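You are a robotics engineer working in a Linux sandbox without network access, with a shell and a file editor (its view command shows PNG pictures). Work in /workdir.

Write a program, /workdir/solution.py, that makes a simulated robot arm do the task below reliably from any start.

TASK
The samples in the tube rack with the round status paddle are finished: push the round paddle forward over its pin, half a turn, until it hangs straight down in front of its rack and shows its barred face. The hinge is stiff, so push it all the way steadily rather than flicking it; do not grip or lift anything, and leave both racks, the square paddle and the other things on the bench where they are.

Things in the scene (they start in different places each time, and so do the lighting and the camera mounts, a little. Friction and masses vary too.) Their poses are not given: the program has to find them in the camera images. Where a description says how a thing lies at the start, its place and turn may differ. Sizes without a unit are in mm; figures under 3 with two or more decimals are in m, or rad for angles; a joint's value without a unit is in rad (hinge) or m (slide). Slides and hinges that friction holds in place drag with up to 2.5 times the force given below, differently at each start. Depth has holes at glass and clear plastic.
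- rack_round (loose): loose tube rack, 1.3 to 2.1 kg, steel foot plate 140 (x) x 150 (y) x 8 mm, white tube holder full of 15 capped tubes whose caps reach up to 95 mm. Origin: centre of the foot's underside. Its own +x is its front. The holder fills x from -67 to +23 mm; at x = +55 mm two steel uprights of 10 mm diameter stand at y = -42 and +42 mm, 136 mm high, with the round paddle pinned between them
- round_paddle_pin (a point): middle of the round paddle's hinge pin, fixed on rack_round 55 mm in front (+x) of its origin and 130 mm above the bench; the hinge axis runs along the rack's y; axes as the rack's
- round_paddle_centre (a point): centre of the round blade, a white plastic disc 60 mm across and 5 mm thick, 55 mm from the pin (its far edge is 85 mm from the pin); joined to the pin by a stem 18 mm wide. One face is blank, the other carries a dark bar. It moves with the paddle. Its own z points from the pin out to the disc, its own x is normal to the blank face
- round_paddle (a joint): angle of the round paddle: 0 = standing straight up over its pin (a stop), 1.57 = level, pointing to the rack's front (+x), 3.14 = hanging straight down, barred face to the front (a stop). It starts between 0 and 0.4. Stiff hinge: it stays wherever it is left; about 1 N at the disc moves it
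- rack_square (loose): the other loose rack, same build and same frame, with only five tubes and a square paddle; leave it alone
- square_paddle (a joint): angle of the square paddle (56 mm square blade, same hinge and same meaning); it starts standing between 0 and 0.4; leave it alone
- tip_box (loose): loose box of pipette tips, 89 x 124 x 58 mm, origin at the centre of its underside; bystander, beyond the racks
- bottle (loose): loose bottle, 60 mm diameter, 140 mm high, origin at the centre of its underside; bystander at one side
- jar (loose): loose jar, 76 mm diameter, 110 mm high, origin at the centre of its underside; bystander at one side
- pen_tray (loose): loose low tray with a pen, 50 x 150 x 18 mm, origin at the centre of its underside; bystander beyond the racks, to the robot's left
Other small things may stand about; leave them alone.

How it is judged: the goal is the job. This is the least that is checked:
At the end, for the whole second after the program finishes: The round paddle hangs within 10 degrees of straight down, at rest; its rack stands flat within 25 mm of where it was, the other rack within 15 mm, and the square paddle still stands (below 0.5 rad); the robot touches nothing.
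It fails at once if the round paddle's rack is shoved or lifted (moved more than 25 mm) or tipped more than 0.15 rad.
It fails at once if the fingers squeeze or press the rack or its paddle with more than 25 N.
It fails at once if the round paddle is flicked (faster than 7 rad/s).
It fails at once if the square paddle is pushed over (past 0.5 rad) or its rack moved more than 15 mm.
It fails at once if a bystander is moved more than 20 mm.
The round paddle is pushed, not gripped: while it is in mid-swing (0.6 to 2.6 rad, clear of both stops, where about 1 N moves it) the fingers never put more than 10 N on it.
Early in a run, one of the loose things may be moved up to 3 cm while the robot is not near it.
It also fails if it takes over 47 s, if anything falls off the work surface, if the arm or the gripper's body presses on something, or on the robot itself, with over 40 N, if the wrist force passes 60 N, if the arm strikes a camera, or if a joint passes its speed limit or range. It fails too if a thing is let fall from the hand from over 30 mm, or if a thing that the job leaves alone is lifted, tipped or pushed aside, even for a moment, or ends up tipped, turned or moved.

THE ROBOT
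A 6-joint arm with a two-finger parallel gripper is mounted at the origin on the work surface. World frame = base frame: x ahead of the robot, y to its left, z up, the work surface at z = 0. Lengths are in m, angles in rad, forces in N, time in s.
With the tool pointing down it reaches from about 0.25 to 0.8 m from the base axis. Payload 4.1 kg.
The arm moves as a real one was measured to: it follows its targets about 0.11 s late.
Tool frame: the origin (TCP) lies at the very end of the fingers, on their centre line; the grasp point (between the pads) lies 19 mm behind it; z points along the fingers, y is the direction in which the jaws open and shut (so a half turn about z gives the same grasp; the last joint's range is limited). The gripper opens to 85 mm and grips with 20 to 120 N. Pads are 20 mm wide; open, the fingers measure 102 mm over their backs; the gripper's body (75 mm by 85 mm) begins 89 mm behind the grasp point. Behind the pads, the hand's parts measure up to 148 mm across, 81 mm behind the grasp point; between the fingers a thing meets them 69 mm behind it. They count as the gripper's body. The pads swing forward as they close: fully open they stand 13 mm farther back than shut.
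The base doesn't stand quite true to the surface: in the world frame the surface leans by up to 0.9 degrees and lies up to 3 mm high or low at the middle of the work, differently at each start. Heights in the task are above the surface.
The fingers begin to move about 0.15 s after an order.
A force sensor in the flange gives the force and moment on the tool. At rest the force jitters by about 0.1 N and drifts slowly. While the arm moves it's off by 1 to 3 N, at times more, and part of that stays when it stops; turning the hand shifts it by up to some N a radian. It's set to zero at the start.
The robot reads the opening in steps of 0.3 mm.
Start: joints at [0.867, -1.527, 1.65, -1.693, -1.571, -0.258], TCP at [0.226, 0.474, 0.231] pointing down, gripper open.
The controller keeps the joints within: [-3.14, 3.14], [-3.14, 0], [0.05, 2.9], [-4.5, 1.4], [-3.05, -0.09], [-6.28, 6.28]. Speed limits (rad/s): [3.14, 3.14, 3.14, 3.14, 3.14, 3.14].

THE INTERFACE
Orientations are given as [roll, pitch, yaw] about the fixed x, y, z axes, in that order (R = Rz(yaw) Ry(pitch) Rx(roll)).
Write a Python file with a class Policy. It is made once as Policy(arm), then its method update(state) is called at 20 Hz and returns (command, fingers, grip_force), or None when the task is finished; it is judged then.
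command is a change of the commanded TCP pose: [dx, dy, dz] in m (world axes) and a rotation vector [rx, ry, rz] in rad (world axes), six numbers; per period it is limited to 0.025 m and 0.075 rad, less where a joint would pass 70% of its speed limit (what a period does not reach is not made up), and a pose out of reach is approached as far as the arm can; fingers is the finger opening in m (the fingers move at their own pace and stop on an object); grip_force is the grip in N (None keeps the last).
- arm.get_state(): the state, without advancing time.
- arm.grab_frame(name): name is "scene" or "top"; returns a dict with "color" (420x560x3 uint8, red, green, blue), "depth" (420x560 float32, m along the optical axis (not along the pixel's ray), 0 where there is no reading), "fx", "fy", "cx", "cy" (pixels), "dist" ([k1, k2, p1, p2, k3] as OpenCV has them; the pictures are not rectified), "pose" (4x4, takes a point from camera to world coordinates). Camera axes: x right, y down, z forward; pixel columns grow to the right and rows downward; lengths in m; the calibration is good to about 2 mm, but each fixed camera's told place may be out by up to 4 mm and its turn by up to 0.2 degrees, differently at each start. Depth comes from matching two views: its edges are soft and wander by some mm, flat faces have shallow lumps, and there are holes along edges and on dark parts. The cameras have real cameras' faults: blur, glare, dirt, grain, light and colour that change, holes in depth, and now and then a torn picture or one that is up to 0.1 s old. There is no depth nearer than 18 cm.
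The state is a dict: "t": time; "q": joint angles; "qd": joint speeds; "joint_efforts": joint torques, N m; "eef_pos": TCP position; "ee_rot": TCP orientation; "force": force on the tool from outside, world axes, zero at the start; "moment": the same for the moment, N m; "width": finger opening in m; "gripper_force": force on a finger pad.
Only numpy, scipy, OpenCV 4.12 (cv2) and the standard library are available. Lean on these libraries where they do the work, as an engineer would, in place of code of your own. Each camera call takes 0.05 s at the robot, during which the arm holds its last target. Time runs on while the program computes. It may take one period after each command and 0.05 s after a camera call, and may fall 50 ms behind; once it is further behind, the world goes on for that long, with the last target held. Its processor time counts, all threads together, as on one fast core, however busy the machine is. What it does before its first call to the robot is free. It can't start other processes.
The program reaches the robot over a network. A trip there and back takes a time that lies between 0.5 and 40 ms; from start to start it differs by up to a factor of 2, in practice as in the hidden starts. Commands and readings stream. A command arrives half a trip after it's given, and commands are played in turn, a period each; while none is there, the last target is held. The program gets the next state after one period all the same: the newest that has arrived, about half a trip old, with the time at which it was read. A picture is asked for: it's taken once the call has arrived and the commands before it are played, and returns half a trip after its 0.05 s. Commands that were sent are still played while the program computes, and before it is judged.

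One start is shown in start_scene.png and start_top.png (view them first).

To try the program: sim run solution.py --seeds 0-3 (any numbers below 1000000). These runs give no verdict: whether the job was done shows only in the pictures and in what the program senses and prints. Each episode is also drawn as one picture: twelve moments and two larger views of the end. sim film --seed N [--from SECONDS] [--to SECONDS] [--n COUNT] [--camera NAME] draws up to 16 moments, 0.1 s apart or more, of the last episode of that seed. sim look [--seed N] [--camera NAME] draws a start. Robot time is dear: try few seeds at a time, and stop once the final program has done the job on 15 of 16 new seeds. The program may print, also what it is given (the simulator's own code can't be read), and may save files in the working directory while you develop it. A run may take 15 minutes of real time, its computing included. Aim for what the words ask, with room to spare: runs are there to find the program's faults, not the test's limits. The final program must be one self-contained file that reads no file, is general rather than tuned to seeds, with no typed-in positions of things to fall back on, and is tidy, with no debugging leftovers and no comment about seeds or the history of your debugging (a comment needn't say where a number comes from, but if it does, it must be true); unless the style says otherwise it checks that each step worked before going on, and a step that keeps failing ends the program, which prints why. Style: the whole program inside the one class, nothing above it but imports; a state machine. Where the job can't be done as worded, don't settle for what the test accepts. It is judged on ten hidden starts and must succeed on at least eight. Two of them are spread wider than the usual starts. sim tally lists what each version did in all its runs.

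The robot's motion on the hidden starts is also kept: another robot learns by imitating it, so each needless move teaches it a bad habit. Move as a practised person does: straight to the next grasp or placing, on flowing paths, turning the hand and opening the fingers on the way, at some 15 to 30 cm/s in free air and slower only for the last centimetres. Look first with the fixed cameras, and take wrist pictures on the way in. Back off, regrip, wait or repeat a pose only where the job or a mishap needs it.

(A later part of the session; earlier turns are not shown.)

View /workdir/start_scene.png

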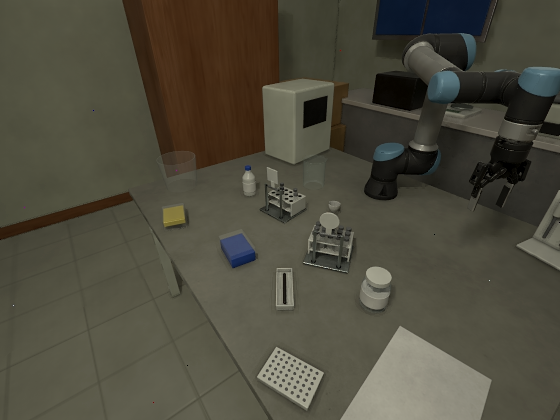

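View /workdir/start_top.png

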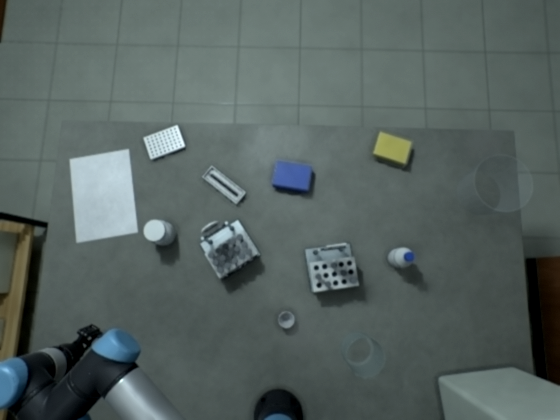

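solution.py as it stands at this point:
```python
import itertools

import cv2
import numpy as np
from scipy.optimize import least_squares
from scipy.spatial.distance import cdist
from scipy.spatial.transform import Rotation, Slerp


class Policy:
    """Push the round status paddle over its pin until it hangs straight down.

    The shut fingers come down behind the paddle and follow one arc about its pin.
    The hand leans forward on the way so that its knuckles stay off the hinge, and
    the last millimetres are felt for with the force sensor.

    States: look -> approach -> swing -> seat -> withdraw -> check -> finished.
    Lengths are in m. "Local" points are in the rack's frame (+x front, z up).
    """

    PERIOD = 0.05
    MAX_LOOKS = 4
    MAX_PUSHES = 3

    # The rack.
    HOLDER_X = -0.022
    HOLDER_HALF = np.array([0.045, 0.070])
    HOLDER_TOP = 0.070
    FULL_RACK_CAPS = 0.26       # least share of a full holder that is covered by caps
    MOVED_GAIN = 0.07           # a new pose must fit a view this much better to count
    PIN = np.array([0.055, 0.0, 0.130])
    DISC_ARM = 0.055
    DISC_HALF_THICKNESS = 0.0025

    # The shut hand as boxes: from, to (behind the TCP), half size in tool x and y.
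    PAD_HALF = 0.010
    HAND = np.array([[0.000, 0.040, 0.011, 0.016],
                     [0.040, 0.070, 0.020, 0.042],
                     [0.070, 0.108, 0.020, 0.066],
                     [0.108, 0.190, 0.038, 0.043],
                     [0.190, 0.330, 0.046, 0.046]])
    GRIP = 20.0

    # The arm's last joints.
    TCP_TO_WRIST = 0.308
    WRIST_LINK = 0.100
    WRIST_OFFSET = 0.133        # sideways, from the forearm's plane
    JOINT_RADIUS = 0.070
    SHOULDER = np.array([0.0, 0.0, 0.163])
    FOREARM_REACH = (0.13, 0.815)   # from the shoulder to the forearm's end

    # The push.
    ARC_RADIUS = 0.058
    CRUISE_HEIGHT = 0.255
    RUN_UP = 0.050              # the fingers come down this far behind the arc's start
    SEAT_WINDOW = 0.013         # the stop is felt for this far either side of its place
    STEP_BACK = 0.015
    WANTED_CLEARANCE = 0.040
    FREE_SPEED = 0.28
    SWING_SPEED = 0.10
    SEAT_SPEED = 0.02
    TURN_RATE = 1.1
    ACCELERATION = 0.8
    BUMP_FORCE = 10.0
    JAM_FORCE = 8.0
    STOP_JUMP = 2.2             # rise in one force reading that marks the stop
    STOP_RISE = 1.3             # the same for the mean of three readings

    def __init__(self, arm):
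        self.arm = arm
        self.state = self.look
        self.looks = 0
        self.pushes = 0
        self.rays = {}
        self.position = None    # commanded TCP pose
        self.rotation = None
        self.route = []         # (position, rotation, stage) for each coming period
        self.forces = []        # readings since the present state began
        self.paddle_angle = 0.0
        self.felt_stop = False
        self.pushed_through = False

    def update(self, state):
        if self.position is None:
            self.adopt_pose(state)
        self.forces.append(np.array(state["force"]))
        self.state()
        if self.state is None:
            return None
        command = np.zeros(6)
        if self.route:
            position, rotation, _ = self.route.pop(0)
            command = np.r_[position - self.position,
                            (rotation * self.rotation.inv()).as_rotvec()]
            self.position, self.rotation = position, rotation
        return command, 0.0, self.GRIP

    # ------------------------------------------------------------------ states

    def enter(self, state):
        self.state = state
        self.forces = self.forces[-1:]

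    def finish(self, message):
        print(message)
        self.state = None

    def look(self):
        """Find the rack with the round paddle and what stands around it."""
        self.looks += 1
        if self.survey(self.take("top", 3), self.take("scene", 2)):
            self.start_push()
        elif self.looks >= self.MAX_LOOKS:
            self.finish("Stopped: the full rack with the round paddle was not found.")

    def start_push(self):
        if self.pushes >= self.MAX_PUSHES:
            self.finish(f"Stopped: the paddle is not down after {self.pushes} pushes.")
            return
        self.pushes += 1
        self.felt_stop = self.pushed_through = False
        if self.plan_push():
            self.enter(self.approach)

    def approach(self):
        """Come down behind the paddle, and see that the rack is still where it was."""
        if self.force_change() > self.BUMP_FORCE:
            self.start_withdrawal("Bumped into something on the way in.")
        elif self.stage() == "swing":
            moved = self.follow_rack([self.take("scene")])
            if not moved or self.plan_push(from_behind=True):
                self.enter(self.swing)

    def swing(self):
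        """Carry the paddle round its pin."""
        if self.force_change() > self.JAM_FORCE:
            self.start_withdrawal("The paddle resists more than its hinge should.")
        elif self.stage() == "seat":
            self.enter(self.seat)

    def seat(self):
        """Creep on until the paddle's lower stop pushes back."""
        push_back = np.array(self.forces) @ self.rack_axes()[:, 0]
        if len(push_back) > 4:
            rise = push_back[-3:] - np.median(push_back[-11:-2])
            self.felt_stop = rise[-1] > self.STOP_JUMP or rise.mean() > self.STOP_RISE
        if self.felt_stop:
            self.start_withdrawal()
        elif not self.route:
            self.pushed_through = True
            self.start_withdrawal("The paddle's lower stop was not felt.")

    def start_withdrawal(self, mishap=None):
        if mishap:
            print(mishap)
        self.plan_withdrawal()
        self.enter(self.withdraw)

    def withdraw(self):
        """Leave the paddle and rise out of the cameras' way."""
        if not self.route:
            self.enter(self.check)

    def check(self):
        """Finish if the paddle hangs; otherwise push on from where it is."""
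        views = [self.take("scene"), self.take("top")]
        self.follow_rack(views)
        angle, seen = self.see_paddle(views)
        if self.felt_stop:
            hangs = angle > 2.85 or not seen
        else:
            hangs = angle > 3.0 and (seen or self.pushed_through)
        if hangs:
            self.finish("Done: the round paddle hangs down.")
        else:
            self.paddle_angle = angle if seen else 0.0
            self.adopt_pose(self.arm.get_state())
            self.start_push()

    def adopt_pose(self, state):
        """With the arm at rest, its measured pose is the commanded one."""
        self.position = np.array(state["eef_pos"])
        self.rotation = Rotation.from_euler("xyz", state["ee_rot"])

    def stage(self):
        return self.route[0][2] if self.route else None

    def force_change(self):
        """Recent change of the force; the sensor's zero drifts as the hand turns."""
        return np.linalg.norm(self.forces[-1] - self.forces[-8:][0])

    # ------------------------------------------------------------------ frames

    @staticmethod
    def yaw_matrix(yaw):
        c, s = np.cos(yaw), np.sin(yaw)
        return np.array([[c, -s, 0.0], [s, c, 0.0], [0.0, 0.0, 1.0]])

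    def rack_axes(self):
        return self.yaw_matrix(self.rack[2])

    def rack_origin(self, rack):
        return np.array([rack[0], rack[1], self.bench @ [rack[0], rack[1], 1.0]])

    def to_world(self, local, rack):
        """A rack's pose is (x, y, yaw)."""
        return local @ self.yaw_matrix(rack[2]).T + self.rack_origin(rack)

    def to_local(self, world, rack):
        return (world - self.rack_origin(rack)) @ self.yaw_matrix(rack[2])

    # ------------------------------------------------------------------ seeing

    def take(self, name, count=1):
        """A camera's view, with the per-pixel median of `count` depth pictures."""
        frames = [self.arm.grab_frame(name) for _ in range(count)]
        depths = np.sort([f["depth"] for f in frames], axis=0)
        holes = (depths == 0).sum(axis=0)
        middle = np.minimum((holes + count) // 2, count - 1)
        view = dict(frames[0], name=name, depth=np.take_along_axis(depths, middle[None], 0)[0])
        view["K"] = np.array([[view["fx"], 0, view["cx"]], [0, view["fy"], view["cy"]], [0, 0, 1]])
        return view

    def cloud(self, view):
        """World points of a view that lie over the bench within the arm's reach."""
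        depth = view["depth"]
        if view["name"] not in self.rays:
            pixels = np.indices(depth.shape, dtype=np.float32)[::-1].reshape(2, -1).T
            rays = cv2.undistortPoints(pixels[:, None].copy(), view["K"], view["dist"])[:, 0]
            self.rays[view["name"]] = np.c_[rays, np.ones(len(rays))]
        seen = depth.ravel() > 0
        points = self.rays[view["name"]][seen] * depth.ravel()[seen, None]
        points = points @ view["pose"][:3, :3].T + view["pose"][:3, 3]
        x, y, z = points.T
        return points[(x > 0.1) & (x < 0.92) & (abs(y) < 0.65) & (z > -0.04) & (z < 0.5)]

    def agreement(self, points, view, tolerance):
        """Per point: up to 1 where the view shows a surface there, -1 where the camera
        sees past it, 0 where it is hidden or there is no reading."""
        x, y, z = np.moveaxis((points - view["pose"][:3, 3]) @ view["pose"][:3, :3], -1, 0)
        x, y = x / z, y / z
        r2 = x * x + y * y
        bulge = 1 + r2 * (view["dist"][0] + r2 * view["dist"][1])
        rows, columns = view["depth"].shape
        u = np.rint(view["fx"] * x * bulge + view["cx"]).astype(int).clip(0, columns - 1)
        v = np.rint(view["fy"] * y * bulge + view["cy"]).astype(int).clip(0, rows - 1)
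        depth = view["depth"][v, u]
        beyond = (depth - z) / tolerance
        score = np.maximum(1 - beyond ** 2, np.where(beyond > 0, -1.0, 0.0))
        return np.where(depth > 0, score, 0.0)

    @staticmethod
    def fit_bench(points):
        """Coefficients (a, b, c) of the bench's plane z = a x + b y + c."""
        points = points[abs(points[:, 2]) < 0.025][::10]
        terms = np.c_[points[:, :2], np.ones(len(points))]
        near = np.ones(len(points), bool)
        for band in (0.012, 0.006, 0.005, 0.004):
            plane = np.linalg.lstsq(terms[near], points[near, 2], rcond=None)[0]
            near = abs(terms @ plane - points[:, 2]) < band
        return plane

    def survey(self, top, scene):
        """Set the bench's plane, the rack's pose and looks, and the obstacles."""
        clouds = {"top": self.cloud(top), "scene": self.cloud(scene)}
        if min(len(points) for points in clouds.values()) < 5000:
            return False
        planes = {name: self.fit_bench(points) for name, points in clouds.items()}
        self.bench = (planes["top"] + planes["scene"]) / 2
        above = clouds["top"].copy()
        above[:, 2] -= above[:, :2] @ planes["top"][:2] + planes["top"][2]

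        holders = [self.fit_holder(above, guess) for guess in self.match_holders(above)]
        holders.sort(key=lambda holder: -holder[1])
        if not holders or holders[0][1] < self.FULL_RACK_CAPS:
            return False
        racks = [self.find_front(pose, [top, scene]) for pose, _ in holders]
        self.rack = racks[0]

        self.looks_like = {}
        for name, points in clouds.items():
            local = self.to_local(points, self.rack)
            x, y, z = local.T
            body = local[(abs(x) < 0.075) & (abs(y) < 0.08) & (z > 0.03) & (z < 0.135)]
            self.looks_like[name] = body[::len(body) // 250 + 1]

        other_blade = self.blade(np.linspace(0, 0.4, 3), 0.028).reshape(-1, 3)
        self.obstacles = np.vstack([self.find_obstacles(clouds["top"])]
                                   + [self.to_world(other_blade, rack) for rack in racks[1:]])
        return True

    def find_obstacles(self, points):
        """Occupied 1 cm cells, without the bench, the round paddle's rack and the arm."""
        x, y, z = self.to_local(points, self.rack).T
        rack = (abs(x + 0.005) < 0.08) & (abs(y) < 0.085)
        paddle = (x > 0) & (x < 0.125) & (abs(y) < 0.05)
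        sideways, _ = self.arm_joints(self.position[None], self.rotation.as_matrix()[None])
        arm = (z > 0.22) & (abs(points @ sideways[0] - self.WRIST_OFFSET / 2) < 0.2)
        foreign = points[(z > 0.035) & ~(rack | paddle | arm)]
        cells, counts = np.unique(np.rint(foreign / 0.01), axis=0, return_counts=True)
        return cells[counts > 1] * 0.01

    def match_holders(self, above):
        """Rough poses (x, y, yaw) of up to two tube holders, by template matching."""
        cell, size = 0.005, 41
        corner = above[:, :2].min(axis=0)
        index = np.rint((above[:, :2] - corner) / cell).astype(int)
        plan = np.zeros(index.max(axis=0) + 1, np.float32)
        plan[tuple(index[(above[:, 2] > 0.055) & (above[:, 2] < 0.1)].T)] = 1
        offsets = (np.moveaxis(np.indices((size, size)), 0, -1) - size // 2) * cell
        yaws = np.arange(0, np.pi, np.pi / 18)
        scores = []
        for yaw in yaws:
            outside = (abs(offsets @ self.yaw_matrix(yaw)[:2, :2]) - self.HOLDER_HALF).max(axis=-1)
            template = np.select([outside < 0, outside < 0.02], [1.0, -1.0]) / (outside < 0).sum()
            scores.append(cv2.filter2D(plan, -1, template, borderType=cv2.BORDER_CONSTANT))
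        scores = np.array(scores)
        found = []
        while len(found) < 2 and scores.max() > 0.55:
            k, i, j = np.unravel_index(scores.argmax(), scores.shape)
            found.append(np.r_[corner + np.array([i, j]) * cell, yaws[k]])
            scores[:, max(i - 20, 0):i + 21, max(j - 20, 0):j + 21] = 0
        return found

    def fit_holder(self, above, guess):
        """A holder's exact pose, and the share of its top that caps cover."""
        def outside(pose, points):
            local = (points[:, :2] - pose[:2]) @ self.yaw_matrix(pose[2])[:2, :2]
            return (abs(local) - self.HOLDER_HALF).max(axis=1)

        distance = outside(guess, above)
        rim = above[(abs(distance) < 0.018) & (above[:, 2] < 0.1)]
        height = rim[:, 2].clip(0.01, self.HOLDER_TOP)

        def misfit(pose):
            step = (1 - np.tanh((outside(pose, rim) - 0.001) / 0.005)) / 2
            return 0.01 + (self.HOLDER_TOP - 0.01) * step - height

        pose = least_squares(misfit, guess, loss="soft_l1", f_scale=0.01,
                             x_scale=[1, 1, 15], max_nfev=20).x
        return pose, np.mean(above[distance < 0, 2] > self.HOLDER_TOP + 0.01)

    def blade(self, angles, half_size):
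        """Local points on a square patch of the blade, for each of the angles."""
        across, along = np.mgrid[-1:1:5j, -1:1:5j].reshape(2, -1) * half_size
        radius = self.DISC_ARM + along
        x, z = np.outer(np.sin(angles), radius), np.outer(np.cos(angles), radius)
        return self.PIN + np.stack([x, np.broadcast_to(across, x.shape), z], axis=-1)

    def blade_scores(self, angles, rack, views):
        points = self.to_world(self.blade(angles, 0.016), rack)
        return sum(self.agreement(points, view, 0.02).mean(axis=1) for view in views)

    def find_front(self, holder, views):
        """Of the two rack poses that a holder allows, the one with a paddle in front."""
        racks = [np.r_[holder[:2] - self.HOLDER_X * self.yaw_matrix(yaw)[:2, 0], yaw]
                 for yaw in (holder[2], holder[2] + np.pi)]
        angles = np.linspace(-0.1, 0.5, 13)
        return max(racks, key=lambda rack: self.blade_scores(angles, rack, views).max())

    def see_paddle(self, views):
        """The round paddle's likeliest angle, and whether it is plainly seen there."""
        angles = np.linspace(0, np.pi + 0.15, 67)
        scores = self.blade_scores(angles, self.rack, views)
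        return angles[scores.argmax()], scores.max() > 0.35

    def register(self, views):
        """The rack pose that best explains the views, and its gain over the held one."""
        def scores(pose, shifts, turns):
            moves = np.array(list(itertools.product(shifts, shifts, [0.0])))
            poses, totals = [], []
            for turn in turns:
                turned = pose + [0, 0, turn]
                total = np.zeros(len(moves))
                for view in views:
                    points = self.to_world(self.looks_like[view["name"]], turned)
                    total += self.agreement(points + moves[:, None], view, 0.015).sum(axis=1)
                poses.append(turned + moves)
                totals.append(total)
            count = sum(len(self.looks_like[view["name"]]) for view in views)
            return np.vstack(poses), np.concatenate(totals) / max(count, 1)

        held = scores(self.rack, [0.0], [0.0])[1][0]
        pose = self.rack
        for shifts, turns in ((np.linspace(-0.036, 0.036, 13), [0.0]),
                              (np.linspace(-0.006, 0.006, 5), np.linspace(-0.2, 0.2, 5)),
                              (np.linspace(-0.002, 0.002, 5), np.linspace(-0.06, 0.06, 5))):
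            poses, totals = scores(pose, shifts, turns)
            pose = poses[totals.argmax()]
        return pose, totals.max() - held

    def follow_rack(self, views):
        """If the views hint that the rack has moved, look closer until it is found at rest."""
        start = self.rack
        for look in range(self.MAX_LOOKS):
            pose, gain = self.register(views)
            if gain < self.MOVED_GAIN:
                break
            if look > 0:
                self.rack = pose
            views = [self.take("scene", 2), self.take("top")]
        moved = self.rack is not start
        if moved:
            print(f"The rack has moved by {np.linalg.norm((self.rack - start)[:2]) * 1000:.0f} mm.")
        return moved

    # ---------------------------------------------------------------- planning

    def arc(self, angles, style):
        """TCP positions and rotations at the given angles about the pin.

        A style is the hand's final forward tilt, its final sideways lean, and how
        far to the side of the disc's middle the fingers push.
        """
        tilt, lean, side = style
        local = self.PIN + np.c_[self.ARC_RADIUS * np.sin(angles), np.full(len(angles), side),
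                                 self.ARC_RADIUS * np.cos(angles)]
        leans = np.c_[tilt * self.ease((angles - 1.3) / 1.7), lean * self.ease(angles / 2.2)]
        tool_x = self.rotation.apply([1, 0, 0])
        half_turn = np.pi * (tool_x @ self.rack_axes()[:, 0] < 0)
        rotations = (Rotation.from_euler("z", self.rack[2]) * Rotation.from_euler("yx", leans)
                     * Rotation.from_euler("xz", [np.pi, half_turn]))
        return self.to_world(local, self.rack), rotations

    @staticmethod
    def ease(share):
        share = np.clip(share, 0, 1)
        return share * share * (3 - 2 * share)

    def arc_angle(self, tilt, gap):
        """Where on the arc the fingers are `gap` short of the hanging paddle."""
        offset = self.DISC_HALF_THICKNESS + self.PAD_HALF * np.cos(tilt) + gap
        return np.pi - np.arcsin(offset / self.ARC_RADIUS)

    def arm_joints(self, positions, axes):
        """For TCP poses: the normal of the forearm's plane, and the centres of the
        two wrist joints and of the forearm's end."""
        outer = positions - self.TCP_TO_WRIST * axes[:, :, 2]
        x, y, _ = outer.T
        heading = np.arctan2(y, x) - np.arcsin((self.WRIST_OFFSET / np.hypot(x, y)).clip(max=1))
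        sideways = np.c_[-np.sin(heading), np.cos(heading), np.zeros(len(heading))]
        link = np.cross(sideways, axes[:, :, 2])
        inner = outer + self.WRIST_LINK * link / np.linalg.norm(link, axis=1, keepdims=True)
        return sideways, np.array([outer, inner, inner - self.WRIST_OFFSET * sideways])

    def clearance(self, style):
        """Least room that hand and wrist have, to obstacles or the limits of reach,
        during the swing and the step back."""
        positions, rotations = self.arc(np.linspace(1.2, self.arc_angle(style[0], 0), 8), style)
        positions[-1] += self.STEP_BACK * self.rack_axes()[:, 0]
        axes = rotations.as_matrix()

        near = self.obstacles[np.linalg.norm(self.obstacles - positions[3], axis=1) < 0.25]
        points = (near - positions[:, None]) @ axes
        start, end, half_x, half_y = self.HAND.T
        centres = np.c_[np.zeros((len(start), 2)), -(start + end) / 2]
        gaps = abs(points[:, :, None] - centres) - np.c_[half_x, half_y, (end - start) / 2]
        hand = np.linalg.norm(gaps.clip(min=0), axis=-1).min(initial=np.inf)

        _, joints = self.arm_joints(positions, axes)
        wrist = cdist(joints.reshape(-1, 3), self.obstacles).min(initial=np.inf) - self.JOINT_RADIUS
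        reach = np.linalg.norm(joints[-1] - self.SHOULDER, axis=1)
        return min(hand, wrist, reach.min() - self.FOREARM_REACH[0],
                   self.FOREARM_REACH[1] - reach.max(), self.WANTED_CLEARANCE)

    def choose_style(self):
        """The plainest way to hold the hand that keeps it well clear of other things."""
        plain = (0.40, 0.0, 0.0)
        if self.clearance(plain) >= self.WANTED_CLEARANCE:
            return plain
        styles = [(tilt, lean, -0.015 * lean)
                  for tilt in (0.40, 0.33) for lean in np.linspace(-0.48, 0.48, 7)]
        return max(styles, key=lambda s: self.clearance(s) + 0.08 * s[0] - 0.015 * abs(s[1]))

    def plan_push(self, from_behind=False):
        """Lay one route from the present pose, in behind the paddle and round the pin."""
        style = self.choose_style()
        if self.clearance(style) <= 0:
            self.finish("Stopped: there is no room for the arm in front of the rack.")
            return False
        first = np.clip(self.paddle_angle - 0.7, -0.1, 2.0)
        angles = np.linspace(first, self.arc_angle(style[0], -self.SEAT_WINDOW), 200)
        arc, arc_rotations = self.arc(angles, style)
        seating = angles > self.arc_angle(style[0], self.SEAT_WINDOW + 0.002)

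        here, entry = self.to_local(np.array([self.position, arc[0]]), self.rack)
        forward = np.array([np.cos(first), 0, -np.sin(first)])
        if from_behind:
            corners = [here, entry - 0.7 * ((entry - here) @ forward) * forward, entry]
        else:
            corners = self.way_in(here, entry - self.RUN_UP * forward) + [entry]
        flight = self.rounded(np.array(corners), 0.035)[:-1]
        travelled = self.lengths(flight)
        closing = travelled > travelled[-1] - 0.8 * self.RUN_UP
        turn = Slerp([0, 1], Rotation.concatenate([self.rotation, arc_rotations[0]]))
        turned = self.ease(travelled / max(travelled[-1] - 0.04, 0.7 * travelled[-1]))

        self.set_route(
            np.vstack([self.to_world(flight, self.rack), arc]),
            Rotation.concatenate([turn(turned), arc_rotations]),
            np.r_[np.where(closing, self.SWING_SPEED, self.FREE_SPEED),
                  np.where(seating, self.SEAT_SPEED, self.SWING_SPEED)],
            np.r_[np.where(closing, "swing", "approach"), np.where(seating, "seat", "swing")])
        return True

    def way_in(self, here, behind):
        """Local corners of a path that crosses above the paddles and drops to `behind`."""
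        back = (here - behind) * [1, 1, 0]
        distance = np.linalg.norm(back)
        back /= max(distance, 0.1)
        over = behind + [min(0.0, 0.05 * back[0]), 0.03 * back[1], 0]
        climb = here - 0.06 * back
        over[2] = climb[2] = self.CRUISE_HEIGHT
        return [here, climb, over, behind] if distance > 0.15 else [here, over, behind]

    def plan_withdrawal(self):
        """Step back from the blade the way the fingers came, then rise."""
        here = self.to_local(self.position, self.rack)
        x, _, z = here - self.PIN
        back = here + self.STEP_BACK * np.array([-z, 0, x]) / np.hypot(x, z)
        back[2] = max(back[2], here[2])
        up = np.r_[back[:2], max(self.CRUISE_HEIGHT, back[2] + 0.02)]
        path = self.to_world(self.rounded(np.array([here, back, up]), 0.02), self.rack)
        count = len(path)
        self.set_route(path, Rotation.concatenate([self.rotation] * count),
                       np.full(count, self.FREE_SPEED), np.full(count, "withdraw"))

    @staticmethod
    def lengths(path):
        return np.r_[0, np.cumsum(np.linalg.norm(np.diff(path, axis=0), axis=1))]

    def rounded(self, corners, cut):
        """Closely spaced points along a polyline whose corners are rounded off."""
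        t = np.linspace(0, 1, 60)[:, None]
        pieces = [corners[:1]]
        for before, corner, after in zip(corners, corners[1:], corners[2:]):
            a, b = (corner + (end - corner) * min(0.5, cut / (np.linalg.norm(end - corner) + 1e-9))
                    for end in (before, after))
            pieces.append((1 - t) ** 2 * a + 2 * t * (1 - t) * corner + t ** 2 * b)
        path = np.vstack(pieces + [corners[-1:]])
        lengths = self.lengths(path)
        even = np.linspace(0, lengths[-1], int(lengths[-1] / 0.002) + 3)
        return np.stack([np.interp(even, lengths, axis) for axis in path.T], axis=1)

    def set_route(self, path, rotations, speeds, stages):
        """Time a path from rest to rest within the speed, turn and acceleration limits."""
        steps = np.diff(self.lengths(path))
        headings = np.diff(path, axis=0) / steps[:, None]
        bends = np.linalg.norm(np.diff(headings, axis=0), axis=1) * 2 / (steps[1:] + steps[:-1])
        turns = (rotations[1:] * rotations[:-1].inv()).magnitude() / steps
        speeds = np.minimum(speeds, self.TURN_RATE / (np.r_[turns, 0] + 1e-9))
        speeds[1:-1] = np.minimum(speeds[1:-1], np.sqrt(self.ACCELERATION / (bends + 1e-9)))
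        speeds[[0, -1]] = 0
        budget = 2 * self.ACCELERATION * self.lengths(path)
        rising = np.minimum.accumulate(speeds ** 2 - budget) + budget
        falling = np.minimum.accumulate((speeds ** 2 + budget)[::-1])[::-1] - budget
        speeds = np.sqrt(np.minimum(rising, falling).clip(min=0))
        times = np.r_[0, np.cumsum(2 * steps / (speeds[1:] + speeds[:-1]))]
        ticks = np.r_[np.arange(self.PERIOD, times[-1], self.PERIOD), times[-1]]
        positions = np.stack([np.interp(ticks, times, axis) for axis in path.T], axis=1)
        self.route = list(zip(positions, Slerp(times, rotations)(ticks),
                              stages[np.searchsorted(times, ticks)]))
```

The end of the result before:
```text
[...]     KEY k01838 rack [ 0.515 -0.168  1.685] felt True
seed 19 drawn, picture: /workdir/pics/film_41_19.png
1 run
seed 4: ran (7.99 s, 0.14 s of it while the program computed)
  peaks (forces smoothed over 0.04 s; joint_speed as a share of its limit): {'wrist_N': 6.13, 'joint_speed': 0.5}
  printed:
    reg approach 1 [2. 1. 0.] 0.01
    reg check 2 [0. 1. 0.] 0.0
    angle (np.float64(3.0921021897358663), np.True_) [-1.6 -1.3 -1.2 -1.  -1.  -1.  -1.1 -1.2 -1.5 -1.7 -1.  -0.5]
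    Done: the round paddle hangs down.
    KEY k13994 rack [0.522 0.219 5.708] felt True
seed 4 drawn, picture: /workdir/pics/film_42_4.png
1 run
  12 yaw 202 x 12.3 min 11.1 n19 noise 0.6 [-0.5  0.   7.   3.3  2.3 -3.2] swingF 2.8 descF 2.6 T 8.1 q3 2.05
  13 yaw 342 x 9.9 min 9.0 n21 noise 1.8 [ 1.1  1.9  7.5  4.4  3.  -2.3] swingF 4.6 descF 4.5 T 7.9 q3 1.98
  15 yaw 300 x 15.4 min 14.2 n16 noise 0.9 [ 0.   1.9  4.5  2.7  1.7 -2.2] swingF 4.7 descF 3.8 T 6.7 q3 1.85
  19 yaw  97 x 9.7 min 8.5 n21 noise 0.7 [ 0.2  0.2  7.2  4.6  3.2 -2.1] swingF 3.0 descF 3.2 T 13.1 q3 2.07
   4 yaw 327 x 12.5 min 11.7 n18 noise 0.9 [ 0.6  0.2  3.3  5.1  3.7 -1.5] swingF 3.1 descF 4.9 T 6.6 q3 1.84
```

```bash
cd /workdir; cat > det.py <<'E'
import pickle,glob,numpy as np,sys
from solution import Policy
for fn in sorted(glob.glob('logs/s*.pkl')):
    log,rack,bench,views=pickle.load(open(fn,'rb')); p=Policy(None); p.rack=rack
    i=[k for k,l in enumerate(log) if l[0]=='seat']; i=[i[0]-1]+i
    F=np.array([log[k][1]['force']@p.rack_axes()[:,0] for k in i]); a=[];b=[]
    for n in range(5,len(F)-1):
        r=F[:n][-3:]-np.median(F[:n][-11:-2]); a.append(r[-1]); b.append(r.mean())
    print(fn[5:-4],'%.1f %.1f'%(max(a),max(b)),' '.join('%.1f'%f for f in F-np.median(F)))
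E
python3 det.py
```

```text
s0 0.5 0.4 0.1 0.4 -0.4 -0.3 -0.4 0.3 0.0 -0.0 -0.2 -0.2 -0.1 0.1 0.3 0.3 -0.3 0.4 0.0 -0.0 -0.2 0.3 4.5
s1 0.7 0.5 -0.6 1.0 -0.7 -0.3 -0.6 -1.1 -0.1 0.1 -0.3 -0.1 0.1 0.2 -0.5 -0.2 0.1 0.4 -0.4 -0.4 0.1 0.5 -0.1 0.6 0.5 0.7 0.1 3.8
s10 1.3 1.0 0.0 -0.5 -0.2 -0.7 0.3 -0.4 -0.6 -0.5 -0.6 -0.4 -0.4 -0.1 -0.3 0.6 -0.1 -0.0 0.4 -0.3 -0.1 0.1 0.2 0.9 0.8 1.4 0.8 0.2 0.4 0.1 0.0 2.8
s12 0.7 0.6 -0.0 -0.9 -0.2 0.4 0.5 0.4 0.4 -0.1 -0.7 -0.2 -0.1 0.4 0.6 0.2 0.2 -0.4 -0.1 -0.5 0.0 7.1
s13 1.5 1.2 -1.1 -0.2 0.0 -0.4 -0.1 -1.4 -0.9 -0.3 0.8 -0.1 -0.4 -0.3 -0.0 0.5 0.8 0.8 1.2 1.5 1.8 1.1 2.0 7.5
s15 1.0 0.6 -0.3 -0.7 0.0 -0.2 0.0 -0.7 -0.0 0.6 -0.1 0.9 -0.0 0.0 -0.0 0.6 0.0 1.9 4.5
s19 1.2 1.0 0.6 -0.2 -0.4 -1.0 -0.9 -0.6 -0.9 -0.7 -0.4 0.3 -0.2 0.6 0.3 0.4 0.5 -0.4 0.1 -0.1 0.4 0.1 0.1 7.2
s2 0.5 0.3 -1.5 0.2 0.5 -0.1 0.0 0.5 0.3 -0.2 0.3 0.4 0.1 0.6 0.5 0.8 0.4 0.3 0.0 0.1 -0.4 -0.2 -0.0 -0.8 -0.1 -0.0 -0.8 -0.9 -0.5 -0.8 -0.5 -0.5 2.2
s4 0.9 0.5 -0.1 -0.0 -0.7 0.0 -0.1 0.0 0.5 0.4 0.4 0.1 -0.0 -0.3 -0.3 -0.3 -0.1 0.9 0.6 0.2 3.3
s5 1.5 1.1 -1.0 -1.2 -1.1 -0.9 -0.4 -0.4 -1.3 -0.3 -0.1 0.2 0.7 -0.2 0.0 -0.1 -0.3 0.4 0.0 0.4 0.9 0.6 1.1 0.6 0.1 0.2 -0.3 1.3 7.0
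s7 0.7 0.4 -0.5 -0.3 -0.1 -0.4 -0.2 -0.0 -0.1 0.2 0.0 0.5 -0.4 -0.2 0.1 -0.0 0.2 0.7 0.2 0.2 0.6 7.7
s8 0.8 0.6 0.1 0.1 -1.3 -0.4 -0.4 -0.3 -0.3 -0.5 -0.3 0.5 -0.0 -0.8 -0.3 0.2 0.4 0.0 0.4 0.4 0.4 0.0 5.6
s9 1.0 0.8 -0.8 -0.1 -0.8 -0.6 -0.9 0.0 0.2 0.2 -0.0 -0.8 0.0 0.0 0.0 -0.5 -0.2 0.6 0.2 0.5 0.0 -0.7 5.0
```

```bash
cd /workdir; python3 - <<'E'
s=open('solution.py').read()
def rep(a,b):
    global s
    assert s.count(a)==1,a
    s=s.replace(a,b)
rep('''            rise = push_back[-3:] - np.median(push_back[-11:-2])
            self.felt_stop = rise[-1] > self.STOP_JUMP or rise.mean() > self.STOP_RISE
''','''            jump = push_back[-1] - np.median(push_back[-7:-2])
            rise = push_back[-3:].mean() - np.median(push_back[:-3])
            overdue = self.stage() == "overdue"
            self.felt_stop = jump > self.STOP_JUMP or (overdue and rise > self.STOP_RISE)
''')
rep('''        """Creep on until the paddle's lower stop pushes back."""''','''        """Creep on until the paddle's lower stop pushes back.

        A light rack slides at little more than the hinge's drag, so a small lasting
        rise counts too, but only past the place where the stop is expected.
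        """''')
rep('''    STOP_JUMP = 2.2             # rise in one force reading that marks the stop
    STOP_RISE = 1.3             # the same for the mean of three readings
''','''    STOP_JUMP = 2.3             # sudden rise of the force that marks the stop
    STOP_RISE = 1.3             # lasting rise that marks it once it is overdue
''')
rep('''        seating = angles > self.arc_angle(style[0], self.SEAT_WINDOW + 0.002)
''','''        seating = angles > self.arc_angle(style[0], self.SEAT_WINDOW + 0.002)
        overdue = angles > self.arc_angle(style[0], -0.005)
''')
rep('''            np.r_[np.where(closing, "swing", "approach"), np.where(seating, "seat", "swing")])''','''            np.r_[np.where(closing, "swing", "approach"),
                  np.select([overdue, seating], ["overdue", "seat"], "swing")])''')
rep("rises" if False else "the rack's pose and looks, and the obstacles","the rack's pose and surface points, and the obstacles")
s=s.replace("looks_like","rack_points")
rep("        self.paddle_angle = 0.0\n","""        self.bench = None       # the bench's plane
        self.rack = None        # x, y, yaw of the round paddle's rack
        self.rack_points = {}   # that rack's local surface points, as each camera saw them
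        self.obstacles = None
        self.paddle_angle = 0.0
""")
rep("        self.rack_points = {}\n        for","        for")
rep('''        """A rack's pose is (x, y, yaw)."""\n''','')
rep("check -> finished.","check. A push that\n    fails is taken up again from where the paddle was left.")
open('solution.py','w').write(s)
E
sed -i 's/looks_like/rack_points/g' fu.py; cat solution.py; python3 off.py 2>&1 | head -3
```

```text
import itertools

import cv2
import numpy as np
from scipy.optimize import least_squares
from scipy.spatial.distance import cdist
from scipy.spatial.transform import Rotation, Slerp


class Policy:
    """Push the round status paddle over its pin until it hangs straight down.

    The shut fingers come down behind the paddle and follow one arc about its pin.
    The hand leans forward on the way so that its knuckles stay off the hinge, and
    the last millimetres are felt for with the force sensor.

    States: look -> approach -> swing -> seat -> withdraw -> check. A push that
    fails is taken up again from where the paddle was left.
    Lengths are in m. "Local" points are in the rack's frame (+x front, z up).
    """

    PERIOD = 0.05
    MAX_LOOKS = 4
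    MAX_PUSHES = 3

    # The rack.
    HOLDER_X = -0.022
    HOLDER_HALF = np.array([0.045, 0.070])
    HOLDER_TOP = 0.070
    FULL_RACK_CAPS = 0.26       # least share of a full holder that is covered by caps
    MOVED_GAIN = 0.07           # a new pose must fit a view this much better to count
    PIN = np.array([0.055, 0.0, 0.130])
    DISC_ARM = 0.055
    DISC_HALF_THICKNESS = 0.0025

    # The shut hand as boxes: from, to (behind the TCP), half size in tool x and y.
    PAD_HALF = 0.010
    HAND = np.array([[0.000, 0.040, 0.011, 0.016],
                     [0.040, 0.070, 0.020, 0.042],
                     [0.070, 0.108, 0.020, 0.066],
                     [0.108, 0.190, 0.038, 0.043],
                     [0.190, 0.330, 0.046, 0.046]])
    GRIP = 20.0

    # The arm's last joints.
    TCP_TO_WRIST = 0.308
    WRIST_LINK = 0.100
    WRIST_OFFSET = 0.133        # sideways, from the forearm's plane
    JOINT_RADIUS = 0.070
    SHOULDER = np.array([0.0, 0.0, 0.163])
    FOREARM_REACH = (0.13, 0.815)   # from the shoulder to the forearm's end

    # The push.
    ARC_RADIUS = 0.058
    CRUISE_HEIGHT = 0.255
    RUN_UP = 0.050              # the fingers come down this far behind the arc's start
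    SEAT_WINDOW = 0.013         # the stop is felt for this far either side of its place
    STEP_BACK = 0.015
    WANTED_CLEARANCE = 0.040
    FREE_SPEED = 0.28
    SWING_SPEED = 0.10
    SEAT_SPEED = 0.02
    TURN_RATE = 1.1
    ACCELERATION = 0.8
    BUMP_FORCE = 10.0
    JAM_FORCE = 8.0
    STOP_JUMP = 2.3             # sudden rise of the force that marks the stop
    STOP_RISE = 1.3             # lasting rise that marks it once it is overdue

    def __init__(self, arm):
        self.arm = arm
        self.state = self.look
        self.looks = 0
        self.pushes = 0
        self.rays = {}
        self.position = None    # commanded TCP pose
        self.rotation = None
        self.route = []         # (position, rotation, stage) for each coming period
        self.forces = []        # readings since the present state began
        self.bench = None       # the bench's plane
        self.rack = None        # x, y, yaw of the round paddle's rack
        self.rack_points = {}   # that rack's local surface points, as each camera saw them
        self.obstacles = None
        self.paddle_angle = 0.0
        self.felt_stop = False
        self.pushed_through = False

    def update(self, state):
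        if self.position is None:
            self.adopt_pose(state)
        self.forces.append(np.array(state["force"]))
        self.state()
        if self.state is None:
            return None
        command = np.zeros(6)
        if self.route:
            position, rotation, _ = self.route.pop(0)
            command = np.r_[position - self.position,
                            (rotation * self.rotation.inv()).as_rotvec()]
            self.position, self.rotation = position, rotation
        return command, 0.0, self.GRIP

    # ------------------------------------------------------------------ states

    def enter(self, state):
        self.state = state
        self.forces = self.forces[-1:]

    def finish(self, message):
        print(message)
        self.state = None

    def look(self):
        """Find the rack with the round paddle and what stands around it."""
        self.looks += 1
        if self.survey(self.take("top", 3), self.take("scene", 2)):
            self.start_push()
        elif self.looks >= self.MAX_LOOKS:
            self.finish("Stopped: the full rack with the round paddle was not found.")

    def start_push(self):
        if self.pushes >= self.MAX_PUSHES:
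            self.finish(f"Stopped: the paddle is not down after {self.pushes} pushes.")
            return
        self.pushes += 1
        self.felt_stop = self.pushed_through = False
        if self.plan_push():
            self.enter(self.approach)

    def approach(self):
        """Come down behind the paddle, and see that the rack is still where it was."""
        if self.force_change() > self.BUMP_FORCE:
            self.start_withdrawal("Bumped into something on the way in.")
        elif self.stage() == "swing":
            moved = self.follow_rack([self.take("scene")])
            if not moved or self.plan_push(from_behind=True):
                self.enter(self.swing)

    def swing(self):
        """Carry the paddle round its pin."""
        if self.force_change() > self.JAM_FORCE:
            self.start_withdrawal("The paddle resists more than its hinge should.")
        elif self.stage() == "seat":
            self.enter(self.seat)

    def seat(self):
        """Creep on until the paddle's lower stop pushes back.

        A light rack slides at little more than the hinge's drag, so a small lasting
        rise counts too, but only past the place where the stop is expected.
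        """
        push_back = np.array(self.forces) @ self.rack_axes()[:, 0]
        if len(push_back) > 4:
            jump = push_back[-1] - np.median(push_back[-7:-2])
            rise = push_back[-3:].mean() - np.median(push_back[:-3])
            overdue = self.stage() == "overdue"
            self.felt_stop = jump > self.STOP_JUMP or (overdue and rise > self.STOP_RISE)
        if self.felt_stop:
            self.start_withdrawal()
        elif not self.route:
            self.pushed_through = True
            self.start_withdrawal("The paddle's lower stop was not felt.")

    def start_withdrawal(self, mishap=None):
        if mishap:
            print(mishap)
        self.plan_withdrawal()
        self.enter(self.withdraw)

    def withdraw(self):
        """Leave the paddle and rise out of the cameras' way."""
        if not self.route:
            self.enter(self.check)

    def check(self):
        """Finish if the paddle hangs; otherwise push on from where it is."""
        views = [self.take("scene"), self.take("top")]
        self.follow_rack(views)
        angle, seen = self.see_paddle(views)
        if self.felt_stop:
            hangs = angle > 2.85 or not seen
        else:
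            hangs = angle > 3.0 and (seen or self.pushed_through)
        if hangs:
            self.finish("Done: the round paddle hangs down.")
        else:
            self.paddle_angle = angle if seen else 0.0
            self.adopt_pose(self.arm.get_state())
            self.start_push()

    def adopt_pose(self, state):
        """With the arm at rest, its measured pose is the commanded one."""
        self.position = np.array(state["eef_pos"])
        self.rotation = Rotation.from_euler("xyz", state["ee_rot"])

    def stage(self):
        return self.route[0][2] if self.route else None

    def force_change(self):
        """Recent change of the force; the sensor's zero drifts as the hand turns."""
        return np.linalg.norm(self.forces[-1] - self.forces[-8:][0])

    # ------------------------------------------------------------------ frames

    @staticmethod
    def yaw_matrix(yaw):
        c, s = np.cos(yaw), np.sin(yaw)
        return np.array([[c, -s, 0.0], [s, c, 0.0], [0.0, 0.0, 1.0]])

    def rack_axes(self):
        return self.yaw_matrix(self.rack[2])

    def rack_origin(self, rack):
        return np.array([rack[0], rack[1], self.bench @ [rack[0], rack[1], 1.0]])

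    def to_world(self, local, rack):
        return local @ self.yaw_matrix(rack[2]).T + self.rack_origin(rack)

    def to_local(self, world, rack):
        return (world - self.rack_origin(rack)) @ self.yaw_matrix(rack[2])

    # ------------------------------------------------------------------ seeing

    def take(self, name, count=1):
        """A camera's view, with the per-pixel median of `count` depth pictures."""
        frames = [self.arm.grab_frame(name) for _ in range(count)]
        depths = np.sort([f["depth"] for f in frames], axis=0)
        holes = (depths == 0).sum(axis=0)
        middle = np.minimum((holes + count) // 2, count - 1)
        view = dict(frames[0], name=name, depth=np.take_along_axis(depths, middle[None], 0)[0])
        view["K"] = np.array([[view["fx"], 0, view["cx"]], [0, view["fy"], view["cy"]], [0, 0, 1]])
        return view

    def cloud(self, view):
        """World points of a view that lie over the bench within the arm's reach."""
        depth = view["depth"]
        if view["name"] not in self.rays:
            pixels = np.indices(depth.shape, dtype=np.float32)[::-1].reshape(2, -1).T
            rays = cv2.undistortPoints(pixels[:, None].copy(), view["K"], view["dist"])[:, 0]
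            self.rays[view["name"]] = np.c_[rays, np.ones(len(rays))]
        seen = depth.ravel() > 0
        points = self.rays[view["name"]][seen] * depth.ravel()[seen, None]
        points = points @ view["pose"][:3, :3].T + view["pose"][:3, 3]
        x, y, z = points.T
        return points[(x > 0.1) & (x < 0.92) & (abs(y) < 0.65) & (z > -0.04) & (z < 0.5)]

    def agreement(self, points, view, tolerance):
        """Per point: up to 1 where the view shows a surface there, -1 where the camera
        sees past it, 0 where it is hidden or there is no reading."""
        x, y, z = np.moveaxis((points - view["pose"][:3, 3]) @ view["pose"][:3, :3], -1, 0)
        x, y = x / z, y / z
        r2 = x * x + y * y
        bulge = 1 + r2 * (view["dist"][0] + r2 * view["dist"][1])
        rows, columns = view["depth"].shape
        u = np.rint(view["fx"] * x * bulge + view["cx"]).astype(int).clip(0, columns - 1)
        v = np.rint(view["fy"] * y * bulge + view["cy"]).astype(int).clip(0, rows - 1)
        depth = view["depth"][v, u]
        beyond = (depth - z) / tolerance
        score = np.maximum(1 - beyond ** 2, np.where(beyond > 0, -1.0, 0.0))
        return np.where(depth > 0, score, 0.0)

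    @staticmethod
    def fit_bench(points):
        """Coefficients (a, b, c) of the bench's plane z = a x + b y + c."""
        points = points[abs(points[:, 2]) < 0.025][::10]
        terms = np.c_[points[:, :2], np.ones(len(points))]
        near = np.ones(len(points), bool)
        for band in (0.012, 0.006, 0.005, 0.004):
            plane = np.linalg.lstsq(terms[near], points[near, 2], rcond=None)[0]
            near = abs(terms @ plane - points[:, 2]) < band
        return plane

    def survey(self, top, scene):
        """Set the bench's plane, the rack's pose and surface points, and the obstacles."""
        clouds = {"top": self.cloud(top), "scene": self.cloud(scene)}
        if min(len(points) for points in clouds.values()) < 5000:
            return False
        planes = {name: self.fit_bench(points) for name, points in clouds.items()}
        self.bench = (planes["top"] + planes["scene"]) / 2
        above = clouds["top"].copy()
        above[:, 2] -= above[:, :2] @ planes["top"][:2] + planes["top"][2]

        holders = [self.fit_holder(above, guess) for guess in self.match_holders(above)]
        holders.sort(key=lambda holder: -holder[1])
        if not holders or holders[0][1] < self.FULL_RACK_CAPS:
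            return False
        racks = [self.find_front(pose, [top, scene]) for pose, _ in holders]
        self.rack = racks[0]

        for name, points in clouds.items():
            local = self.to_local(points, self.rack)
            x, y, z = local.T
            body = local[(abs(x) < 0.075) & (abs(y) < 0.08) & (z > 0.03) & (z < 0.135)]
            self.rack_points[name] = body[::len(body) // 250 + 1]

        other_blade = self.blade(np.linspace(0, 0.4, 3), 0.028).reshape(-1, 3)
        self.obstacles = np.vstack([self.find_obstacles(clouds["top"])]
                                   + [self.to_world(other_blade, rack) for rack in racks[1:]])
        return True

    def find_obstacles(self, points):
        """Occupied 1 cm cells, without the bench, the round paddle's rack and the arm."""
        x, y, z = self.to_local(points, self.rack).T
        rack = (abs(x + 0.005) < 0.08) & (abs(y) < 0.085)
        paddle = (x > 0) & (x < 0.125) & (abs(y) < 0.05)
        sideways, _ = self.arm_joints(self.position[None], self.rotation.as_matrix()[None])
        arm = (z > 0.22) & (abs(points @ sideways[0] - self.WRIST_OFFSET / 2) < 0.2)
        foreign = points[(z > 0.035) & ~(rack | paddle | arm)]
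        cells, counts = np.unique(np.rint(foreign / 0.01), axis=0, return_counts=True)
        return cells[counts > 1] * 0.01

    def match_holders(self, above):
        """Rough poses (x, y, yaw) of up to two tube holders, by template matching."""
        cell, size = 0.005, 41
        corner = above[:, :2].min(axis=0)
        index = np.rint((above[:, :2] - corner) / cell).astype(int)
        plan = np.zeros(index.max(axis=0) + 1, np.float32)
        plan[tuple(index[(above[:, 2] > 0.055) & (above[:, 2] < 0.1)].T)] = 1
        offsets = (np.moveaxis(np.indices((size, size)), 0, -1) - size // 2) * cell
        yaws = np.arange(0, np.pi, np.pi / 18)
        scores = []
        for yaw in yaws:
            outside = (abs(offsets @ self.yaw_matrix(yaw)[:2, :2]) - self.HOLDER_HALF).max(axis=-1)
            template = np.select([outside < 0, outside < 0.02], [1.0, -1.0]) / (outside < 0).sum()
            scores.append(cv2.filter2D(plan, -1, template, borderType=cv2.BORDER_CONSTANT))
        scores = np.array(scores)
        found = []
        while len(found) < 2 and scores.max() > 0.55:
            k, i, j = np.unravel_index(scores.argmax(), scores.shape)
            found.append(np.r_[corner + np.array([i, j]) * cell, yaws[k]])
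            scores[:, max(i - 20, 0):i + 21, max(j - 20, 0):j + 21] = 0
        return found

    def fit_holder(self, above, guess):
        """A holder's exact pose, and the share of its top that caps cover."""
        def outside(pose, points):
            local = (points[:, :2] - pose[:2]) @ self.yaw_matrix(pose[2])[:2, :2]
            return (abs(local) - self.HOLDER_HALF).max(axis=1)

        distance = outside(guess, above)
        rim = above[(abs(distance) < 0.018) & (above[:, 2] < 0.1)]
        height = rim[:, 2].clip(0.01, self.HOLDER_TOP)

        def misfit(pose):
            step = (1 - np.tanh((outside(pose, rim) - 0.001) / 0.005)) / 2
            return 0.01 + (self.HOLDER_TOP - 0.01) * step - height

        pose = least_squares(misfit, guess, loss="soft_l1", f_scale=0.01,
                             x_scale=[1, 1, 15], max_nfev=20).x
        return pose, np.mean(above[distance < 0, 2] > self.HOLDER_TOP + 0.01)

    def blade(self, angles, half_size):
        """Local points on a square patch of the blade, for each of the angles."""
        across, along = np.mgrid[-1:1:5j, -1:1:5j].reshape(2, -1) * half_size
        radius = self.DISC_ARM + along
        x, z = np.outer(np.sin(angles), radius), np.outer(np.cos(angles), radius)
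        return self.PIN + np.stack([x, np.broadcast_to(across, x.shape), z], axis=-1)

    def blade_scores(self, angles, rack, views):
        points = self.to_world(self.blade(angles, 0.016), rack)
        return sum(self.agreement(points, view, 0.02).mean(axis=1) for view in views)

    def find_front(self, holder, views):
        """Of the two rack poses that a holder allows, the one with a paddle in front."""
        racks = [np.r_[holder[:2] - self.HOLDER_X * self.yaw_matrix(yaw)[:2, 0], yaw]
                 for yaw in (holder[2], holder[2] + np.pi)]
        angles = np.linspace(-0.1, 0.5, 13)
        return max(racks, key=lambda rack: self.blade_scores(angles, rack, views).max())

    def see_paddle(self, views):
        """The round paddle's likeliest angle, and whether it is plainly seen there."""
        angles = np.linspace(0, np.pi + 0.15, 67)
        scores = self.blade_scores(angles, self.rack, views)
        return angles[scores.argmax()], scores.max() > 0.35

    def register(self, views):
        """The rack pose that best explains the views, and its gain over the held one."""
        def scores(pose, shifts, turns):
            moves = np.array(list(itertools.product(shifts, shifts, [0.0])))
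            poses, totals = [], []
            for turn in turns:
                turned = pose + [0, 0, turn]
                total = np.zeros(len(moves))
                for view in views:
                    points = self.to_world(self.rack_points[view["name"]], turned)
                    total += self.agreement(points + moves[:, None], view, 0.015).sum(axis=1)
                poses.append(turned + moves)
                totals.append(total)
            count = sum(len(self.rack_points[view["name"]]) for view in views)
            return np.vstack(poses), np.concatenate(totals) / max(count, 1)

        held = scores(self.rack, [0.0], [0.0])[1][0]
        pose = self.rack
        for shifts, turns in ((np.linspace(-0.036, 0.036, 13), [0.0]),
                              (np.linspace(-0.006, 0.006, 5), np.linspace(-0.2, 0.2, 5)),
                              (np.linspace(-0.002, 0.002, 5), np.linspace(-0.06, 0.06, 5))):
            poses, totals = scores(pose, shifts, turns)
            pose = poses[totals.argmax()]
        return pose, totals.max() - held

    def follow_rack(self, views):
        """If the views hint that the rack has moved, look closer until it is found at rest."""
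        start = self.rack
        for look in range(self.MAX_LOOKS):
            pose, gain = self.register(views)
            if gain < self.MOVED_GAIN:
                break
            if look > 0:
                self.rack = pose
            views = [self.take("scene", 2), self.take("top")]
        moved = self.rack is not start
        if moved:
            print(f"The rack has moved by {np.linalg.norm((self.rack - start)[:2]) * 1000:.0f} mm.")
        return moved

    # ---------------------------------------------------------------- planning

    def arc(self, angles, style):
        """TCP positions and rotations at the given angles about the pin.

        A style is the hand's final forward tilt, its final sideways lean, and how
        far to the side of the disc's middle the fingers push.
        """
        tilt, lean, side = style
        local = self.PIN + np.c_[self.ARC_RADIUS * np.sin(angles), np.full(len(angles), side),
                                 self.ARC_RADIUS * np.cos(angles)]
        leans = np.c_[tilt * self.ease((angles - 1.3) / 1.7), lean * self.ease(angles / 2.2)]
        tool_x = self.rotation.apply([1, 0, 0])
        half_turn = np.pi * (tool_x @ self.rack_axes()[:, 0] < 0)
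        rotations = (Rotation.from_euler("z", self.rack[2]) * Rotation.from_euler("yx", leans)
                     * Rotation.from_euler("xz", [np.pi, half_turn]))
        return self.to_world(local, self.rack), rotations

    @staticmethod
    def ease(share):
        share = np.clip(share, 0, 1)
        return share * share * (3 - 2 * share)

    def arc_angle(self, tilt, gap):
        """Where on the arc the fingers are `gap` short of the hanging paddle."""
        offset = self.DISC_HALF_THICKNESS + self.PAD_HALF * np.cos(tilt) + gap
        return np.pi - np.arcsin(offset / self.ARC_RADIUS)

    def arm_joints(self, positions, axes):
        """For TCP poses: the normal of the forearm's plane, and the centres of the
        two wrist joints and of the forearm's end."""
        outer = positions - self.TCP_TO_WRIST * axes[:, :, 2]
        x, y, _ = outer.T
        heading = np.arctan2(y, x) - np.arcsin((self.WRIST_OFFSET / np.hypot(x, y)).clip(max=1))
        sideways = np.c_[-np.sin(heading), np.cos(heading), np.zeros(len(heading))]
        link = np.cross(sideways, axes[:, :, 2])
        inner = outer + self.WRIST_LINK * link / np.linalg.norm(link, axis=1, keepdims=True)
        return sideways, np.array([outer, inner, inner - self.WRIST_OFFSET * sideways])

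    def clearance(self, style):
        """Least room that hand and wrist have, to obstacles or the limits of reach,
        during the swing and the step back."""
        positions, rotations = self.arc(np.linspace(1.2, self.arc_angle(style[0], 0), 8), style)
        positions[-1] += self.STEP_BACK * self.rack_axes()[:, 0]
        axes = rotations.as_matrix()

        near = self.obstacles[np.linalg.norm(self.obstacles - positions[3], axis=1) < 0.25]
        points = (near - positions[:, None]) @ axes
        start, end, half_x, half_y = self.HAND.T
        centres = np.c_[np.zeros((len(start), 2)), -(start + end) / 2]
        gaps = abs(points[:, :, None] - centres) - np.c_[half_x, half_y, (end - start) / 2]
        hand = np.linalg.norm(gaps.clip(min=0), axis=-1).min(initial=np.inf)

        _, joints = self.arm_joints(positions, axes)
        wrist = cdist(joints.reshape(-1, 3), self.obstacles).min(initial=np.inf) - self.JOINT_RADIUS
        reach = np.linalg.norm(joints[-1] - self.SHOULDER, axis=1)
        return min(hand, wrist, reach.min() - self.FOREARM_REACH[0],
                   self.FOREARM_REACH[1] - reach.max(), self.WANTED_CLEARANCE)

    def choose_style(self):
        """The plainest way to hold the hand that keeps it well clear of other things."""
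        plain = (0.40, 0.0, 0.0)
        if self.clearance(plain) >= self.WANTED_CLEARANCE:
            return plain
        styles = [(tilt, lean, -0.015 * lean)
                  for tilt in (0.40, 0.33) for lean in np.linspace(-0.48, 0.48, 7)]
        return max(styles, key=lambda s: self.clearance(s) + 0.08 * s[0] - 0.015 * abs(s[1]))

    def plan_push(self, from_behind=False):
        """Lay one route from the present pose, in behind the paddle and round the pin."""
        style = self.choose_style()
        if self.clearance(style) <= 0:
            self.finish("Stopped: there is no room for the arm in front of the rack.")
            return False
        first = np.clip(self.paddle_angle - 0.7, -0.1, 2.0)
        angles = np.linspace(first, self.arc_angle(style[0], -self.SEAT_WINDOW), 200)
        arc, arc_rotations = self.arc(angles, style)
        seating = angles > self.arc_angle(style[0], self.SEAT_WINDOW + 0.002)
        overdue = angles > self.arc_angle(style[0], -0.005)

        here, entry = self.to_local(np.array([self.position, arc[0]]), self.rack)
        forward = np.array([np.cos(first), 0, -np.sin(first)])
        if from_behind:
            corners = [here, entry - 0.7 * ((entry - here) @ forward) * forward, entry]
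        else:
            corners = self.way_in(here, entry - self.RUN_UP * forward) + [entry]
        flight = self.rounded(np.array(corners), 0.035)[:-1]
        travelled = self.lengths(flight)
        closing = travelled > travelled[-1] - 0.8 * self.RUN_UP
        turn = Slerp([0, 1], Rotation.concatenate([self.rotation, arc_rotations[0]]))
        turned = self.ease(travelled / max(travelled[-1] - 0.04, 0.7 * travelled[-1]))

        self.set_route(
            np.vstack([self.to_world(flight, self.rack), arc]),
            Rotation.concatenate([turn(turned), arc_rotations]),
            np.r_[np.where(closing, self.SWING_SPEED, self.FREE_SPEED),
                  np.where(seating, self.SEAT_SPEED, self.SWING_SPEED)],
            np.r_[np.where(closing, "swing", "approach"),
                  np.select([overdue, seating], ["overdue", "seat"], "swing")])
        return True

    def way_in(self, here, behind):
        """Local corners of a path that crosses above the paddles and drops to `behind`."""
        back = (here - behind) * [1, 1, 0]
        distance = np.linalg.norm(back)
        back /= max(distance, 0.1)
        over = behind + [min(0.0, 0.05 * back[0]), 0.03 * back[1], 0]
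        climb = here - 0.06 * back
        over[2] = climb[2] = self.CRUISE_HEIGHT
        return [here, climb, over, behind] if distance > 0.15 else [here, over, behind]

    def plan_withdrawal(self):
        """Step back from the blade the way the fingers came, then rise."""
        here = self.to_local(self.position, self.rack)
        x, _, z = here - self.PIN
        back = here + self.STEP_BACK * np.array([-z, 0, x]) / np.hypot(x, z)
        back[2] = max(back[2], here[2])
        up = np.r_[back[:2], max(self.CRUISE_HEIGHT, back[2] + 0.02)]
        path = self.to_world(self.rounded(np.array([here, back, up]), 0.02), self.rack)
        count = len(path)
        self.set_route(path, Rotation.concatenate([self.rotation] * count),
                       np.full(count, self.FREE_SPEED), np.full(count, "withdraw"))

    @staticmethod
    def lengths(path):
        return np.r_[0, np.cumsum(np.linalg.norm(np.diff(path, axis=0), axis=1))]

    def rounded(self, corners, cut):
        """Closely spaced points along a polyline whose corners are rounded off."""
        t = np.linspace(0, 1, 60)[:, None]
        pieces = [corners[:1]]
        for before, corner, after in zip(corners, corners[1:], corners[2:]):
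            a, b = (corner + (end - corner) * min(0.5, cut / (np.linalg.norm(end - corner) + 1e-9))
                    for end in (before, after))
            pieces.append((1 - t) ** 2 * a + 2 * t * (1 - t) * corner + t ** 2 * b)
        path = np.vstack(pieces + [corners[-1:]])
        lengths = self.lengths(path)
        even = np.linspace(0, lengths[-1], int(lengths[-1] / 0.002) + 3)
        return np.stack([np.interp(even, lengths, axis) for axis in path.T], axis=1)

    def set_route(self, path, rotations, speeds, stages):
        """Time a path from rest to rest within the speed, turn and acceleration limits."""
        steps = np.diff(self.lengths(path))
        headings = np.diff(path, axis=0) / steps[:, None]
        bends = np.linalg.norm(np.diff(headings, axis=0), axis=1) * 2 / (steps[1:] + steps[:-1])
        turns = (rotations[1:] * rotations[:-1].inv()).magnitude() / steps
        speeds = np.minimum(speeds, self.TURN_RATE / (np.r_[turns, 0] + 1e-9))
        speeds[1:-1] = np.minimum(speeds[1:-1], np.sqrt(self.ACCELERATION / (bends + 1e-9)))
        speeds[[0, -1]] = 0
        budget = 2 * self.ACCELERATION * self.lengths(path)
        rising = np.minimum.accumulate(speeds ** 2 - budget) + budget
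        falling = np.minimum.accumulate((speeds ** 2 + budget)[::-1])[::-1] - budget
        speeds = np.sqrt(np.minimum(rising, falling).clip(min=0))
        times = np.r_[0, np.cumsum(2 * steps / (speeds[1:] + speeds[:-1]))]
        ticks = np.r_[np.arange(self.PERIOD, times[-1], self.PERIOD), times[-1]]
        positions = np.stack([np.interp(ticks, times, axis) for axis in path.T], axis=1)
        self.route = list(zip(positions, Slerp(times, rotations)(ticks),
                              stages[np.searchsorted(times, ticks)]))
s00 0.498 0.253  133 front 1.58/-1.96 ang [0.15 1.  ] [ 0.4  -0.48  0.01] clr 6/40 T 5.40 cpu 0.64 0.005 g0 0.01 gmin 0.63 [1.9 0.8]
s01 0.499 -0.111   79 front 1.57/-1.84 ang [0.3 1. ] [0.4 0.  0. ] clr 40/40 T 6.40 cpu 0.60 0.004 g0 0.01 gmin 0.39 [2.5 1.8]
s02 0.448 0.165    8 front 1.76/-1.84 ang [0.25 1.  ] [0.4 0.  0. ] clr 40/40 T 5.35 cpu 0.65 0.005 g0 0.02 gmin 0.40 [1.9 2.5]
```

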